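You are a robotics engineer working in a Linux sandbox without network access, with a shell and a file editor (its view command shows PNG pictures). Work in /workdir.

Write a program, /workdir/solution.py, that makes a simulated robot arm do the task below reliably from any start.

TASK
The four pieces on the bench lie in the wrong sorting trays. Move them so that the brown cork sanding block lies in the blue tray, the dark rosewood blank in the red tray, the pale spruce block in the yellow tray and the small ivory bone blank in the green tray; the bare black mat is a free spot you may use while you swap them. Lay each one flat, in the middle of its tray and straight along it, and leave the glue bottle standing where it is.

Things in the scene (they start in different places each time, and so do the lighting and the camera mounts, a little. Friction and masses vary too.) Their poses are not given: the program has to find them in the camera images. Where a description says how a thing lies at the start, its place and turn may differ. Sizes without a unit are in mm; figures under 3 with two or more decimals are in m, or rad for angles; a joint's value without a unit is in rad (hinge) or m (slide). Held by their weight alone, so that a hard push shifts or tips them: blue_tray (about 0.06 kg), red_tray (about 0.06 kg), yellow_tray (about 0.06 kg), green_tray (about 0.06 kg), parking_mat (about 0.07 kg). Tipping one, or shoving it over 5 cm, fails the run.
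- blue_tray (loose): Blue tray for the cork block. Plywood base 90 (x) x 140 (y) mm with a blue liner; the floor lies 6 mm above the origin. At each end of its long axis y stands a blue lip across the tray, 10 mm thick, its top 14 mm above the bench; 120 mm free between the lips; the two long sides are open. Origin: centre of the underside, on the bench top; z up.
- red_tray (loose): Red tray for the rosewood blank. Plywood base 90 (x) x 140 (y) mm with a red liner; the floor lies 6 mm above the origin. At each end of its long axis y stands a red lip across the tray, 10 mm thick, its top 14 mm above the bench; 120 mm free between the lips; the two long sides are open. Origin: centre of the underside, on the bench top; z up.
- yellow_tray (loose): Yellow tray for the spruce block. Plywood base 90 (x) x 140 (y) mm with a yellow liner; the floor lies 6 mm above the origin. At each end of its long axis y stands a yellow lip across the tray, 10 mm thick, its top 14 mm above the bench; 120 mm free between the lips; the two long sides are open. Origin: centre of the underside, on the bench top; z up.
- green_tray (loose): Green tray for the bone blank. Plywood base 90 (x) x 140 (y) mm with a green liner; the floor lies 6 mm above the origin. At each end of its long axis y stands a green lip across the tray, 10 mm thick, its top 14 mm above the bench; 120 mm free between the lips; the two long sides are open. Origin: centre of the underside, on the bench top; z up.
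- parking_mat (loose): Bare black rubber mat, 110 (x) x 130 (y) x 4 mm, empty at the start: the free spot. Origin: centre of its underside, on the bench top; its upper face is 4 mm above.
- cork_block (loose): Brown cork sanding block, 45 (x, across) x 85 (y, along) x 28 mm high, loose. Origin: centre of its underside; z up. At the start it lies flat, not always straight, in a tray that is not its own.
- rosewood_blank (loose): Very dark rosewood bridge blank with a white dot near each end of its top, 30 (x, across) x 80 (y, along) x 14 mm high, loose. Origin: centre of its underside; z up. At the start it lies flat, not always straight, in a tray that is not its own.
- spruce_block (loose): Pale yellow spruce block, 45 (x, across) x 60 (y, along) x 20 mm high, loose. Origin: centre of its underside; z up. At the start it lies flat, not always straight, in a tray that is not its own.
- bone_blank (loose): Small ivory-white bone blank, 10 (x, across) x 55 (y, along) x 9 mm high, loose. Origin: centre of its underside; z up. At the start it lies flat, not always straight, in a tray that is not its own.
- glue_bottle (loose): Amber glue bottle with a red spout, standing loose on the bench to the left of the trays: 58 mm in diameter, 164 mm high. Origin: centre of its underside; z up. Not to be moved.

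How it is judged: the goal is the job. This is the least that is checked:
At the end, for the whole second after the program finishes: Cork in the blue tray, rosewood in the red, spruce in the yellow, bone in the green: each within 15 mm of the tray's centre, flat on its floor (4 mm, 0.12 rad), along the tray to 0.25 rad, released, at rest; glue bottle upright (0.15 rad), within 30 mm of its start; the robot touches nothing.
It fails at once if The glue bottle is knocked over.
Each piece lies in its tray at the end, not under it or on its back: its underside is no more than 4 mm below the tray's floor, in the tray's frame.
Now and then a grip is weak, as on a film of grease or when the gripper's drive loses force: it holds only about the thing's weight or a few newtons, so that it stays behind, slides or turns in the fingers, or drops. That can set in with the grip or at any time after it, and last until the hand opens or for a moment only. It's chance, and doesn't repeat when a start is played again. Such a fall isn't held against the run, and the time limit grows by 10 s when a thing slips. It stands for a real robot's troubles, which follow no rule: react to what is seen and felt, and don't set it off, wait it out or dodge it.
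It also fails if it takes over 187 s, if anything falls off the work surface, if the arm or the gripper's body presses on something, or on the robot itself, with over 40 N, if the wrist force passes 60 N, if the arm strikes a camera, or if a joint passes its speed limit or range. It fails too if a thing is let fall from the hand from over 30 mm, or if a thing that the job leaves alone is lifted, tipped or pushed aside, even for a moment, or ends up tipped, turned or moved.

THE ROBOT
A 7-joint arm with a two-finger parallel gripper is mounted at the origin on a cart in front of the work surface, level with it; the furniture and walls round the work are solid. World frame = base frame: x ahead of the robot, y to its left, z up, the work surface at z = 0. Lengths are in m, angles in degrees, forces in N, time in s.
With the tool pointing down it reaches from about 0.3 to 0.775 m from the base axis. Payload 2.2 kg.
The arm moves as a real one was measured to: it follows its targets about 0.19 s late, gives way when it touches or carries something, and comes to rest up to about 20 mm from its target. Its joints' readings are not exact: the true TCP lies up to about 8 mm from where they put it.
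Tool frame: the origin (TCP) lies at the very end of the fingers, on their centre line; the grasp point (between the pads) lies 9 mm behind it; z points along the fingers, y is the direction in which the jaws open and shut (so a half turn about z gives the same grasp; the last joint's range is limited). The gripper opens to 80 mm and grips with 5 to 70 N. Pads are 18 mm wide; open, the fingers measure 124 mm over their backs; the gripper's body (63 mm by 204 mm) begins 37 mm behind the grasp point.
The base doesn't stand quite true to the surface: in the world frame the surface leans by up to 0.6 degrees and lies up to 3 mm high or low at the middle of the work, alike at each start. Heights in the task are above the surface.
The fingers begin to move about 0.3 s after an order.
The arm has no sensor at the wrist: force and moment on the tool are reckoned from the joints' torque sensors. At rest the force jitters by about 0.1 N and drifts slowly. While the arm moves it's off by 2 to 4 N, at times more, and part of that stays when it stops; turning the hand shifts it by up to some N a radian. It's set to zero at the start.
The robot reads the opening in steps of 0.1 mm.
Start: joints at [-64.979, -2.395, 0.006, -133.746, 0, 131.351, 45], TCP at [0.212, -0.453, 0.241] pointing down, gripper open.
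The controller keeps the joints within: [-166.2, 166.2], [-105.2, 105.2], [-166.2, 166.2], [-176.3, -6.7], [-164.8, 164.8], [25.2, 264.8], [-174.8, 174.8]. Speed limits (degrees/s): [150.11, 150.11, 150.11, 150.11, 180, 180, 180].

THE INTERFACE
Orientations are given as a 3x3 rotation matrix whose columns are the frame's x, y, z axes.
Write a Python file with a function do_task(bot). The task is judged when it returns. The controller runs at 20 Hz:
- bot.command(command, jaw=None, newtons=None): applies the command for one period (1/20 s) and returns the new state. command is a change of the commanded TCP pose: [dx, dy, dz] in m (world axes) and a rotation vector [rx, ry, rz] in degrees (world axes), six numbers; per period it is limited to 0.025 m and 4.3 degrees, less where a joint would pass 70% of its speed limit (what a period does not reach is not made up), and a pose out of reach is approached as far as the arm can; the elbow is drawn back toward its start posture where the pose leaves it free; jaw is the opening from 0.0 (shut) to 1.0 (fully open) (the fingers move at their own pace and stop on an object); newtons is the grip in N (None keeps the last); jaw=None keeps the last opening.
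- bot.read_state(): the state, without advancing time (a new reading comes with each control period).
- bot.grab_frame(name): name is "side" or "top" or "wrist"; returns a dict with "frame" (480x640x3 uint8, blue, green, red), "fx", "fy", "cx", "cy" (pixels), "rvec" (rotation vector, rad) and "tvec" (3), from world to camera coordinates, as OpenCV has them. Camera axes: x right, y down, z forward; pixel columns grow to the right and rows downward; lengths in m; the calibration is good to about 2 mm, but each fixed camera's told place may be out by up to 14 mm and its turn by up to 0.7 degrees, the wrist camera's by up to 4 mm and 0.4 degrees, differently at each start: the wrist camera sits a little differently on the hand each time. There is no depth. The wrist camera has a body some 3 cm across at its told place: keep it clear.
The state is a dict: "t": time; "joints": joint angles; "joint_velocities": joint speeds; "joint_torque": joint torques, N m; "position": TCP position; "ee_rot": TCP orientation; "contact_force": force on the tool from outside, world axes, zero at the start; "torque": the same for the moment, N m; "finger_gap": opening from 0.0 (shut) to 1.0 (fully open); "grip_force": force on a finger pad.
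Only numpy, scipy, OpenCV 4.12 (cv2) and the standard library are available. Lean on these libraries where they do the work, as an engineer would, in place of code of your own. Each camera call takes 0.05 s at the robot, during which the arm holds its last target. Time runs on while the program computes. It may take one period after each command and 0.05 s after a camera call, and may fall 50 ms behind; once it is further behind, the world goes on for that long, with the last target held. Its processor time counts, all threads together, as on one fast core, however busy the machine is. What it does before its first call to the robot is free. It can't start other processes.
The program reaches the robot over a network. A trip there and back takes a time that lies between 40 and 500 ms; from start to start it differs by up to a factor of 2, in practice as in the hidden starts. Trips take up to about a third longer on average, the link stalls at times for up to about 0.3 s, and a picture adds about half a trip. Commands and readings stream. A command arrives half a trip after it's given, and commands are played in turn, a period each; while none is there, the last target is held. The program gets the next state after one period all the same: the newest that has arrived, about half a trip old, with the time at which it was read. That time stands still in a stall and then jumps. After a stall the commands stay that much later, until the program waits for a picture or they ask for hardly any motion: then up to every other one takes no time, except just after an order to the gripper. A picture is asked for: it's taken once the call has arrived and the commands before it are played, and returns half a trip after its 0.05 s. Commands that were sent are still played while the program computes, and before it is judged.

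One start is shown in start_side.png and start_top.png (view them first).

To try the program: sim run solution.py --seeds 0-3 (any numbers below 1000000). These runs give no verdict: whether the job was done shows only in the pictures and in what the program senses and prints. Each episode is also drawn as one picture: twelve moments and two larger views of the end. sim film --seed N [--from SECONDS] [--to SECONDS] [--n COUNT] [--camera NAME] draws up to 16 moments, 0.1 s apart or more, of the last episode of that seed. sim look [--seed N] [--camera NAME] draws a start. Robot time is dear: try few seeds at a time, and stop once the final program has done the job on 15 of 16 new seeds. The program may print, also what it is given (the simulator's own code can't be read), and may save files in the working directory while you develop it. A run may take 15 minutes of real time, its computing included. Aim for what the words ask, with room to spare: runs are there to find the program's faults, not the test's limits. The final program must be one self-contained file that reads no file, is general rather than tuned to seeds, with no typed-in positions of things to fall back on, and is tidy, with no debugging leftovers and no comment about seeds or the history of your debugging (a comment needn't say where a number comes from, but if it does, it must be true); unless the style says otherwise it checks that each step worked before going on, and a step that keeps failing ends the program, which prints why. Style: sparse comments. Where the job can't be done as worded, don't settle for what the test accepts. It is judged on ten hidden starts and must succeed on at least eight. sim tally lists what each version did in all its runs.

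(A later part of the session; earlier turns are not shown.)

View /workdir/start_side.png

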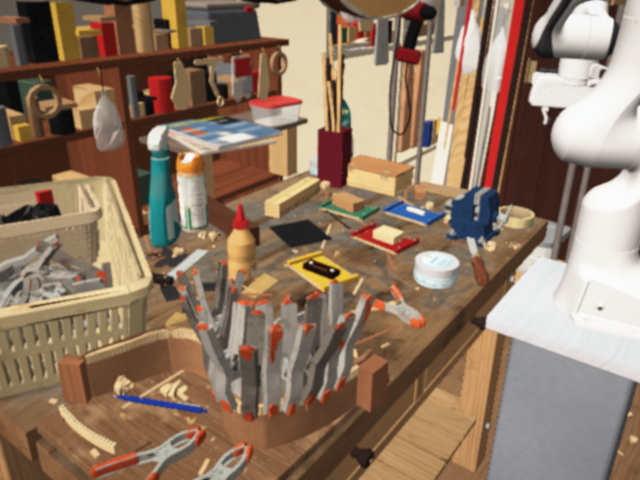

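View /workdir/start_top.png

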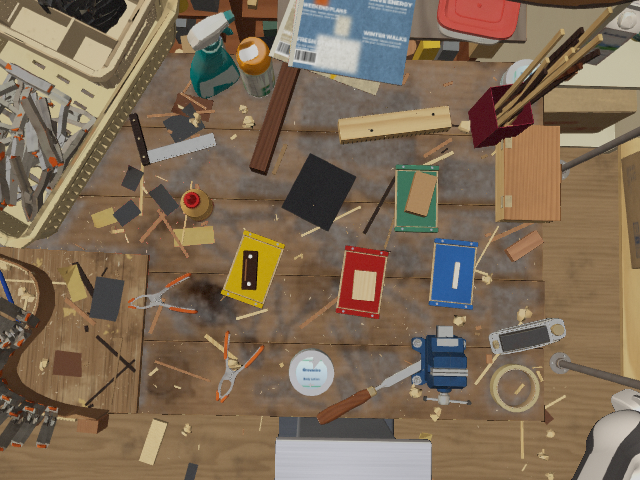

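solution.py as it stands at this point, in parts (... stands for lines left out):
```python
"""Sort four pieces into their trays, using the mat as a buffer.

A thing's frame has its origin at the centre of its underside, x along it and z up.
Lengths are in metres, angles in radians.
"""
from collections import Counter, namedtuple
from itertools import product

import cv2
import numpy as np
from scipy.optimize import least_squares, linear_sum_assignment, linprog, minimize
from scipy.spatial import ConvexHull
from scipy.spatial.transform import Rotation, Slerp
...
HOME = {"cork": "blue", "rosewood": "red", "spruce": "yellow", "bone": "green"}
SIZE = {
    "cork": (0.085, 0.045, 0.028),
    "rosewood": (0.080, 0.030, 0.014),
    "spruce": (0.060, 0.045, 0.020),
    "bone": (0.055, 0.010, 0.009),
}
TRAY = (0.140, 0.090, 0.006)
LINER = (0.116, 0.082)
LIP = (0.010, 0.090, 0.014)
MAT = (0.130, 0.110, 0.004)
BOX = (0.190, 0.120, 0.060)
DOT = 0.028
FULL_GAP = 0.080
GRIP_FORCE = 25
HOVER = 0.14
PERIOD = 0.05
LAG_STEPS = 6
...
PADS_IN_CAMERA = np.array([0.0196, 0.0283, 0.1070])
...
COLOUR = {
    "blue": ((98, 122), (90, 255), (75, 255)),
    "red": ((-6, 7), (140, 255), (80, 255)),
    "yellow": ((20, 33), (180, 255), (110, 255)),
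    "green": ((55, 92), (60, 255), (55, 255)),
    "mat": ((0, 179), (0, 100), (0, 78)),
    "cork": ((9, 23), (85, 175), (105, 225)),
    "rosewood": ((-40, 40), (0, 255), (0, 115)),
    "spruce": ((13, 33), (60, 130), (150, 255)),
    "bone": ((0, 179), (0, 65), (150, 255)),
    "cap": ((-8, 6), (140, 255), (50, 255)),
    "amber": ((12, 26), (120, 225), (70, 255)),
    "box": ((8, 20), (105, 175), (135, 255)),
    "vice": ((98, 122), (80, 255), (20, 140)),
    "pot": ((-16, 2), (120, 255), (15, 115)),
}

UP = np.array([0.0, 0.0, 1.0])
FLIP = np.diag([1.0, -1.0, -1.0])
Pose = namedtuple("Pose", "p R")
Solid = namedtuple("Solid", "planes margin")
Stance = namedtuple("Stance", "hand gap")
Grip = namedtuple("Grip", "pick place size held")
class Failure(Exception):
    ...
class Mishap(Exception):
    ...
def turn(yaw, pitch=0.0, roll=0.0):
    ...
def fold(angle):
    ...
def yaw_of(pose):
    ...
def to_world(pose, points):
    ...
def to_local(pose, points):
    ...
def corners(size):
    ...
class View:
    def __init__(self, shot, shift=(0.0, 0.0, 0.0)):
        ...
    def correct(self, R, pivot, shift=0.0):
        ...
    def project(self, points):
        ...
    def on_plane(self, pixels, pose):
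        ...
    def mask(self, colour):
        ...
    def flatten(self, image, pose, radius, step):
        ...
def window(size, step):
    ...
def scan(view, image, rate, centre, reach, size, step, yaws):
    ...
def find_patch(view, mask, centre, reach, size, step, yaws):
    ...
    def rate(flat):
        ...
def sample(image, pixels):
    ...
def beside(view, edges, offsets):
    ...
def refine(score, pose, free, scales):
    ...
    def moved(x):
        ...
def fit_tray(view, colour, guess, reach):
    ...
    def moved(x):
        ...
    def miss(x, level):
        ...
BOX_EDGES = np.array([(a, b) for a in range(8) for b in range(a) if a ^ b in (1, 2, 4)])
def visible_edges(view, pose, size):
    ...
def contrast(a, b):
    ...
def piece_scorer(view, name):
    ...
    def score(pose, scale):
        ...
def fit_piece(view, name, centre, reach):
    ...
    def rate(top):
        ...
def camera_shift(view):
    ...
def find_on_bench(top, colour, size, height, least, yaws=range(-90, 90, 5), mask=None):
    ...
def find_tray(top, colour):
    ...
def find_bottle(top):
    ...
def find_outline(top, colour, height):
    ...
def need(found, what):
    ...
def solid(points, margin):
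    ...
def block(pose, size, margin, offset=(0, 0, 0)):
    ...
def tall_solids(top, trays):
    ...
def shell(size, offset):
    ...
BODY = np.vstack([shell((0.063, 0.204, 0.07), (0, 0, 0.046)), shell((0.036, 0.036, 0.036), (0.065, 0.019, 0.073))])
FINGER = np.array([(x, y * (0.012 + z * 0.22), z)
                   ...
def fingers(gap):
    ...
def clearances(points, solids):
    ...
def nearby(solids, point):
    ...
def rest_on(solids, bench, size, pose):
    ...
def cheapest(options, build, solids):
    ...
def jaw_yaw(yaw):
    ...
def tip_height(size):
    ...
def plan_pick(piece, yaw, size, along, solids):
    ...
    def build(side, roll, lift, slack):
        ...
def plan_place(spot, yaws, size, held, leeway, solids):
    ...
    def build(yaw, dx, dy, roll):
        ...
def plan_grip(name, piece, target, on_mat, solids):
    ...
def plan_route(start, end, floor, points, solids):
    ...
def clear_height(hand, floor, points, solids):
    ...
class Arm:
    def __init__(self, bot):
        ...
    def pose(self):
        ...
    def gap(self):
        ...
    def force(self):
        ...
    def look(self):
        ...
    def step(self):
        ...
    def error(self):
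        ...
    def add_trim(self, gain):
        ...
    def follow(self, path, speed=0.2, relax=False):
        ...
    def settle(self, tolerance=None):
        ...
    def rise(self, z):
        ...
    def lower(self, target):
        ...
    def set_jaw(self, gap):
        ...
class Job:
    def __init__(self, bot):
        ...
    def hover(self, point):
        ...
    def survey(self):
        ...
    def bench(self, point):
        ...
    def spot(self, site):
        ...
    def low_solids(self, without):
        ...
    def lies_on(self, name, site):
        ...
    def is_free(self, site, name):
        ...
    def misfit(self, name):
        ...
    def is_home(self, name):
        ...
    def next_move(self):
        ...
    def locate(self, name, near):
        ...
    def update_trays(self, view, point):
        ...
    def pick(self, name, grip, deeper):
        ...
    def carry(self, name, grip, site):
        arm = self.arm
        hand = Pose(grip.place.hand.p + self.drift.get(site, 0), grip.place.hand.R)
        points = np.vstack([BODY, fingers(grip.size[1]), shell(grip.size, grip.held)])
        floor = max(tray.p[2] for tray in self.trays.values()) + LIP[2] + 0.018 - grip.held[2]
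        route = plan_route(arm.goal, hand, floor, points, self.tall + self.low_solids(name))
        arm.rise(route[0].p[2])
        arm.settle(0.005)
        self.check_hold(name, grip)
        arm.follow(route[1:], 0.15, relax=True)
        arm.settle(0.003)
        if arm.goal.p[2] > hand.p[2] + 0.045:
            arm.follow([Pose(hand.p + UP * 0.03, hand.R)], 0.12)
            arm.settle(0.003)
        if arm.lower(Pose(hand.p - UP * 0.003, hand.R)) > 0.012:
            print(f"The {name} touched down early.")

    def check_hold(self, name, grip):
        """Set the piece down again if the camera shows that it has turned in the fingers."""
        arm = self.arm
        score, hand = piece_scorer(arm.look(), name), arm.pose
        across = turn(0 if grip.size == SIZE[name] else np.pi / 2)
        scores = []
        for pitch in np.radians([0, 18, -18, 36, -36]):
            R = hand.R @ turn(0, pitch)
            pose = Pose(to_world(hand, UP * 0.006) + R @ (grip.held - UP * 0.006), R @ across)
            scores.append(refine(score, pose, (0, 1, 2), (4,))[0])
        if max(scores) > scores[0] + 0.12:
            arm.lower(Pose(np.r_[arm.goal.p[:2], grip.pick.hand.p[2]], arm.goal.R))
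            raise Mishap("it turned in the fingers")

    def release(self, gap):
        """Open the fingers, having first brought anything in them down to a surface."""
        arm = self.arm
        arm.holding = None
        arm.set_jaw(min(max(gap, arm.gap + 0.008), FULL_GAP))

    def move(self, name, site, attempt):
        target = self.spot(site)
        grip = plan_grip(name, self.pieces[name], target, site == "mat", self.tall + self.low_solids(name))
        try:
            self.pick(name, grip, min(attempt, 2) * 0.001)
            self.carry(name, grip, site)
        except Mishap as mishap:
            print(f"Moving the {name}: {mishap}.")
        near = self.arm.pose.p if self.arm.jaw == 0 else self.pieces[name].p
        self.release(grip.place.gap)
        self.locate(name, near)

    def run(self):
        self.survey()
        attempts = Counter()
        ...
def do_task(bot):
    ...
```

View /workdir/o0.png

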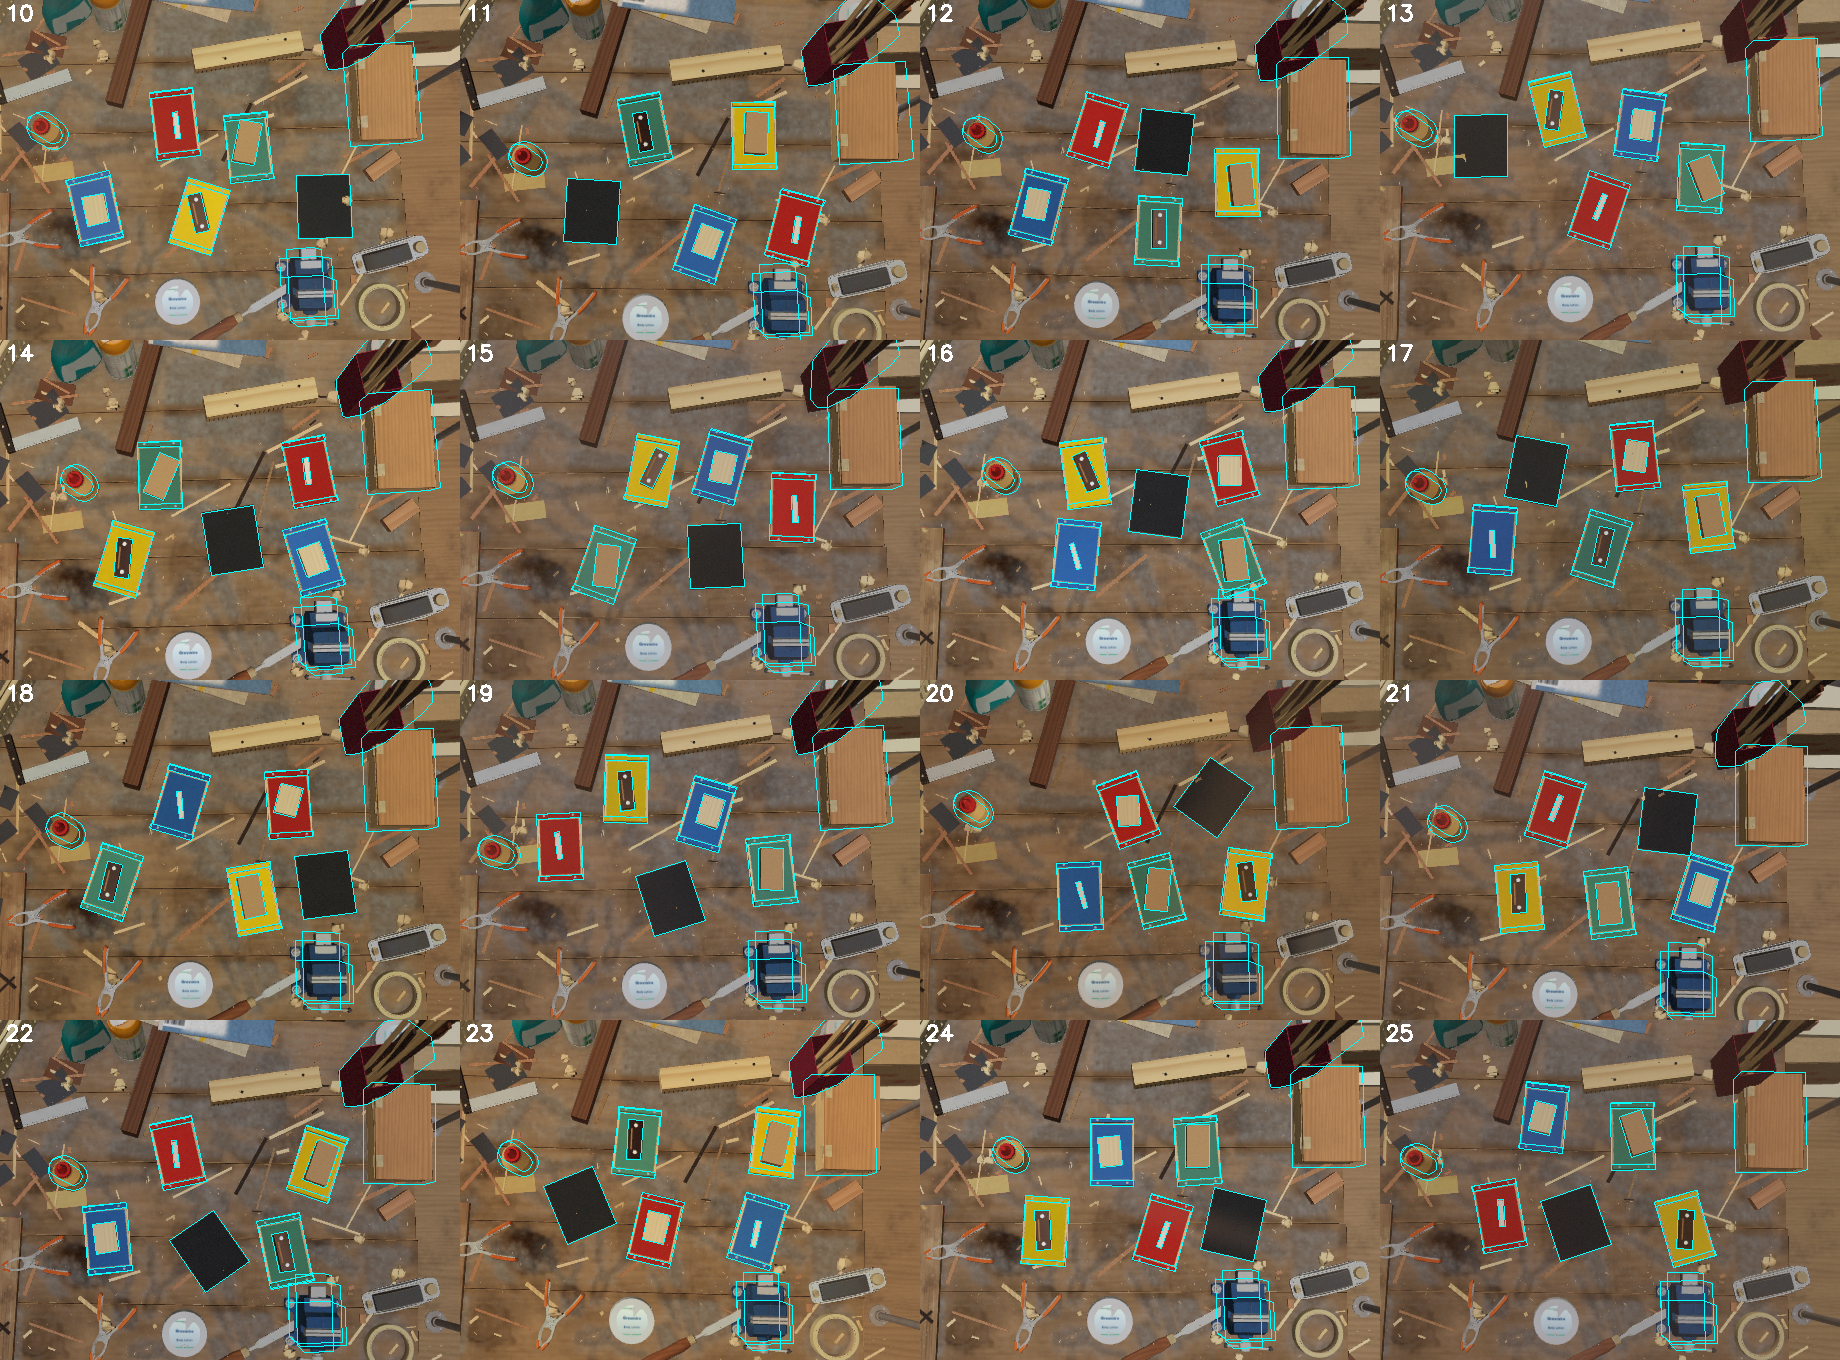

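```bash
cd /workdir; python3 - <<'E'
s=open('solution.py').read()
s=s.replace('"pot": ((-16, 2), (120, 255), (15, 115))','"pot": ((-16, 5), (85, 255), (15, 120))')
s=s.replace('''        """Set the piece down again if the camera shows that it has turned in the fingers."""
''','')
s=s.replace('''            arm.lower(Pose(np.r_[arm.goal.p[:2], grip.pick.hand.p[2]], arm.goal.R))
''','')
a=s.index("    def release(");b=s.index("    def move(")
s=s[:a]+s[b:]
s=s.replace('''            print(f"Moving the {name}: {mishap}.")
        near = self.arm.pose.p if self.arm.jaw == 0 else self.pieces[name].p
        self.release(grip.place.gap)
''','''            print(f"Moving the {name}: {mishap}.")
            if arm.holding:
                with suppress(Mishap):
                    arm.lower(Pose(np.r_[arm.goal.p[:2], self.bench(arm.goal.p) - grip.held[2]], arm.goal.R))
        near = arm.pose.p if arm.jaw == 0 else self.pieces[name].p
        arm.holding = None
        arm.set_jaw(min(max(grip.place.gap, arm.gap + 0.008), FULL_GAP))
''').replace('''        target = self.spot(site)
        grip''','''        arm, target = self.arm, self.spot(site)
        grip''').replace("from itertools","from contextlib import suppress\nfrom itertools")
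open('solution.py','w').write(s)
E
cat > hook.py <<'E'

import pickle as _pk
_do=do_task
def do_task(bot):
    np.set_printoptions(precision=1,suppress=True,linewidth=200)
    L=[];IM=[];G=globals()
    def P(*a): print('%5.1f'%bot.read_state()['t'],*a)
    def wrap(cls,n,after):
        f=getattr(cls,n)
        def g(self,*a,**k):
            i=len(L);r=f(self,*a,**k);after(self,a,r,i);return r
        setattr(cls,n,g)
    wrap(Arm,'step',lambda s,a,r,i:L.append((s.goal.p,s.trim.copy(),s.state,s.pose.R)))
    wrap(Arm,'look',lambda s,a,r,i:IM.append((s.state['t'],r.image,r.K,r.R,r.t)))
    wrap(Arm,'lower',lambda s,a,r,i:P('  lower left %.1f'%(r*1e3),'err',(s.pose.p-a[0].p)[:2]*1e3,'dF %.1f'%(s.force[2]-L[i-1][2]['contact_force'][2]),'n',len(L)-i,'trim',s.trim[:3]*1e3))
    wrap(Arm,'settle',lambda s,a,r,i:len(L)-i>35 and P('  slow settle',len(L)-i,s.error()[:3]*1e3))
    wrap(Job,'survey',lambda s,a,r,i:(G.update(_J=s),P('survey shift',s.arm.shift*1e3,'lean',Rotation.from_matrix(s.arm.lean).as_rotvec(degrees=True),len(s.tall),[t.p*1e3 for t in s.trays.values()])))
    wrap(Job,'pick',lambda s,a,r,i:P(' picked',a[0],'gap %.1f'%(s.arm.gap*1e3),'z %.1f'%((s.arm.pose.p-a[1].pick.hand.p)[2]*1e3),'off',to_local(s.pieces[a[0]],a[1].pick.hand.p)*1e3,'rolls',np.degrees([a[1].pick.hand.R[2,1],a[1].place.hand.R[2,1]]),'drift',[s.drift[c][:2]*1e3 for c in s.trays if s.lies_on(a[0],c)],'q %.2f'%S[-1]))
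    wrap(Job,'check_hold',lambda s,a,r,i:max(S[-4:])>S[-5]-.05 and P('  hold',[round(float(x),2) for x in S[-5:]]))
    wrap(Job,'locate',lambda s,a,r,i:P('LOCATED',a[0],'%.2f'%S[-1],s.pieces[a[0]].p*1e3,[(c,to_local(s.spot(c),s.pieces[a[0]].p)*1e3) for c in ('mat',*s.trays) if s.lies_on(a[0],c)]))
    S=[];rf=refine
    def rf2(*a):
        r=rf(*a);S.append(r[0]);return r
    G['refine']=rf2
    #EXTRA
    try: _do(bot)
    finally:
        if '_J' in G:
            J=G['_J'];c=np.min([clearances(to_world(Pose(l[2]['position'],l[3]),BODY[::2]),J.tall) for l in L[::6]],axis=0);P('min clear',c*1e3)
            k='%d'%abs(J.mat.p[0]*1e6);print('log',k);_pk.dump((L,IM),open('data/run_%s.pkl'%k,'wb'))
E
cat solution.py hook.py > dbg.py; sim run dbg.py --seeds 0-1
```

```text
seed 0: ran (118.41 s, 1.97 s of it while the program computed)
  peaks (forces smoothed over 0.04 s; joint_speed as a share of its limit): {'wrist_N': 10.56, 'joint_speed': 0.31}
  printed:
     12.7 survey shift [ 1.8  2.4 -0.2] lean [0.7 1.8 0. ] 7 [array([661.6, 113.8,   0.5]), array([ 473.8, -167.2,   -1.2]), array([489.1, 201.5,  -0.6]), array([495.6,  21. ,  -1.1])]
     18.1   lower left 0.3 err [ 0.  -0.2] dF 1.3 n 26 trim [ 4.8 -1.   0.3]
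     18.8  picked spruce gap 44.6 z 0.0 off [0. 0. 8.] rolls [0. 0.] drift [array([2.1, 3.1])] q 0.71
     24.3   lower left -1.3 err [-2.6 -0.1] dF 1.7 n 27 trim [5.1 0.5 0. ]
     27.5 LOCATED spruce 0.82 [658.9 -60.8   3.5] [('mat', array([-2.8, -3.9, -0. ]))]
     33.6   lower left 0.5 err [ 0.5 -0.3] dF 1.0 n 24 trim [4.1 4.8 0.4]
     34.3  picked rosewood gap 29.7 z 0.2 off [0. 0. 3.] rolls [0. 0.] drift [array([-0. ,  1.5])] q 0.75
     36.4   hold [0.18, 0.2, 0.13, 0.11, 0.09]
     41.0   lower left 3.8 err [-1.8  0.6] dF 10.7 n 20 trim [ 4.4 -0.7 -0.4]
     43.9 LOCATED rosewood 0.75 [ 472.4 -167.6    4.8] [('red', array([-1.7, -0.5, -0. ]))]
     49.4   lower left 0.5 err [ 0.8 -0.2] dF 1.7 n 36 trim [5.7 0.8 0.6]
     50.2  picked spruce gap 44.6 z 0.1 off [0. 0. 8.] rolls [0. 0.] drift [] q 0.82
    Moving the spruce: it slipped from the fingers.
     53.9 LOCATED spruce 0.82 [661.1 -62.5   3.5] [('mat', array([-0.2, -4.8, -0. ]))]
     58.2   lower left 0.6 err [0.8 0. ] dF 2.6 n 37 trim [5.9 3.4 0.6]
     58.9  picked spruce gap 44.6 z -0.9 off [0. 0. 8.] rolls [0. 0.] drift [] q 0.82
     66.5   lower left 0.8 err [-4.  -3.4] dF 5.3 n 31 trim [1.9 6.  5.4]
     69.8 LOCATED spruce 0.72 [488.9 200.8   5.4] [('yellow', array([ 0. , -0.8,  0. ]))]
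     74.6   lower left 0.0 err [ 0.6 -0.4] dF 2.0 n 30 trim [5.  2.9 0.4]
     75.5  picked cork gap 44.3 z 0.0 off [ 0.   0.  11.2] rolls [0. 0.] drift [array([0.8, 3. ])] q 0.59
     81.0   lower left 3.8 err [-4.6  0.5] dF 6.2 n 25 trim [ 5.1 -0.3  0. ]
     84.4 LOCATED cork 0.75 [658.6 -60.4   3.5] [('mat', array([-3.3, -3.6, -0. ]))]
     89.6   lower left 0.6 err [ 0.7 -0.2] dF 2.0 n 24 trim [5.7 3.7 0.6]
     90.3  picked bone gap 9.7 z 0.7 off [0. 0. 2.] rolls [0. 0.] drift [array([0.7, 0.8])] q 0.70
     92.8   hold [0.5, 0.59, 0.29, 0.35, 0.23]
     97.2   lower left 3.6 err [-1.5  0.3] dF 5.0 n 32 trim [3.7 2.3 5.5]
    100.3 LOCATED bone 0.76 [495.8  23.6   4.9] [('green', array([-1.4, -0.4, -0. ]))]
    105.4   lower left 0.5 err [ 0.8 -0. ] dF 1.2 n 39 trim [5.6 1.4 0.4]
    106.2  picked cork gap 44.3 z 0.1 off [ 0.   0.  11.2] rolls [0. 0.] drift [] q 0.73
    113.5   lower left 2.0 err [1.5 0.6] dF 5.2 n 57 trim [3.1 4.  0.5]
    117.0 LOCATED cork 0.73 [662.9 113.7   6.5] [('blue', array([1.1, 0. , 0. ]))]
    cork: 1.1 mm and 0.0 degrees off in the blue tray
    rosewood: 1.8 mm and 0.2 degrees off in the red tray
    spruce: 0.8 mm and 0.1 degrees off in the yellow tray
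    bone: 1.4 mm and 0.1 degrees off in the green tray
    117.0 min clear [32.5 44.3 63.2 89.6 45.4 32.7 84.4]
    log 662928
seed 1: ran (100.95 s, 1.78 s of it while the program computed)
  peaks (forces smoothed over 0.04 s; joint_speed as a share of its limit): {'wrist_N': 7.44, 'joint_speed': 0.32}
  printed:
     13.0 survey shift [-2.3  1.7 -0.1] lean [1.2 1.5 0. ] 7 [array([473.6, 244.6,  -1.7]), array([ 473.9, -196.6,   -1.8]), array([ 661.5, -208.3,    0.5]), array([477. , -51.4,  -1.9])]
     19.0   lower left 0.5 err [0.  0.2] dF 1.0 n 25 trim [ 4.5 -2.   0.3]
     19.8  picked spruce gap 44.6 z -0.2 off [0. 0. 8.] rolls [0. 0.] drift [array([1.8, 1.3])] q 0.70
    Moving the spruce: it slipped from the fingers.
     24.1 LOCATED spruce 0.74 [ 473.  -204.4    4.2] [('red', array([-0.1, -7.7, -0. ]))]
     28.3   lower left 0.4 err [-0.3 -0.8] dF 1.3 n 26 trim [ 5.  -1.   0.3]
     29.1  picked spruce gap 44.6 z -1.1 off [0. 0. 8.] rolls [0. 0.] drift [array([2.5, 1.3])] q 0.70
     35.4   lower left 3.2 err [-2.7 -2.2] dF 13.8 n 22 trim [4.2 2.6 0. ]
     38.1 LOCATED spruce 0.82 [644.1 139.3   2.5] [('mat', array([ 0.5, -2.5,  0. ]))]
     43.0   lower left 0.2 err [-0.2 -0.3] dF -0.2 n 24 trim [4.8 0.6 0.2]
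     43.8  picked rosewood gap 29.7 z -0.1 off [0. 0. 3.] rolls [0. 0.] drift [array([0.8, 2. ])] q 0.76
     45.6   hold [0.23, 0.27, 0.18, 0.22, 0.19]
     48.4   lower left 2.7 err [-2.3  1. ] dF 19.8 n 22 trim [ 4.2 -1.1  0.1]
     51.2 LOCATED rosewood 0.73 [ 472.9 -198.     4.2] [('red', array([-0.7, -1.4, -0. ]))]
     57.2   lower left 0.9 err [-1.3 -1.3] dF 6.4 n 22 trim [3.3 4.8 0.2]
     58.0  picked bone gap 9.7 z 1.2 off [0. 0. 2.] rolls [0. 0.] drift [array([-1.5,  0.2])] q 0.74
     64.8   lower left 3.2 err [-6.2  0.7] dF 13.9 n 25 trim [1.7 0.8 6.5]
     67.6 LOCATED bone 0.80 [475.1 -45.9   4.1] [('green', array([-1.9, -0.9, -0. ]))]
     72.5   lower left 0.6 err [ 0.1 -0.1] dF 3.3 n 28 trim [ 6.4 -0.6  0.6]
     73.2  picked cork gap 44.2 z 0.4 off [ 0.   0.  14.2] rolls [0. 0.] drift [array([1.2, 1. ])] q 0.66
     81.5   lower left 4.4 err [-6.  -3.6] dF 8.4 n 23 trim [-1.2  2.8  6.5]
     85.0 LOCATED cork 0.76 [468.4 242.5   4.3] [('blue', array([-5.9, -0.7,  0. ]))]
     89.6   lower left 0.6 err [0.1 0.1] dF 1.8 n 26 trim [5.8 3.2 0.3]
     90.4  picked spruce gap 44.6 z 0.5 off [0. 0. 8.] rolls [ 0. -4.] drift [] q 0.80
     96.7   lower left 2.0 err [-2.8  1.7] dF 6.7 n 20 trim [ 3.4 -1.9  0. ]
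     99.5 LOCATED spruce 0.70 [ 660.7 -208.6    6.5] [('yellow', array([-0.6, -0. ,  0. ]))]
    cork: 5.9 mm and 0.4 degrees off in the blue tray
    rosewood: 1.6 mm and 0.4 degrees off in the red tray
    spruce: 0.6 mm and 0.3 degrees off in the yellow tray
    bone: 2.1 mm and 0.2 degrees off in the green tray
     99.5 min clear [29.3 41.   6.  37.3 25.4 15.1 64.1]
    log 644056
seed 0 drawn, picture: /workdir/pics/film_8_0.png
seed 1 drawn, picture: /workdir/pics/film_8_1.png
2 run
```

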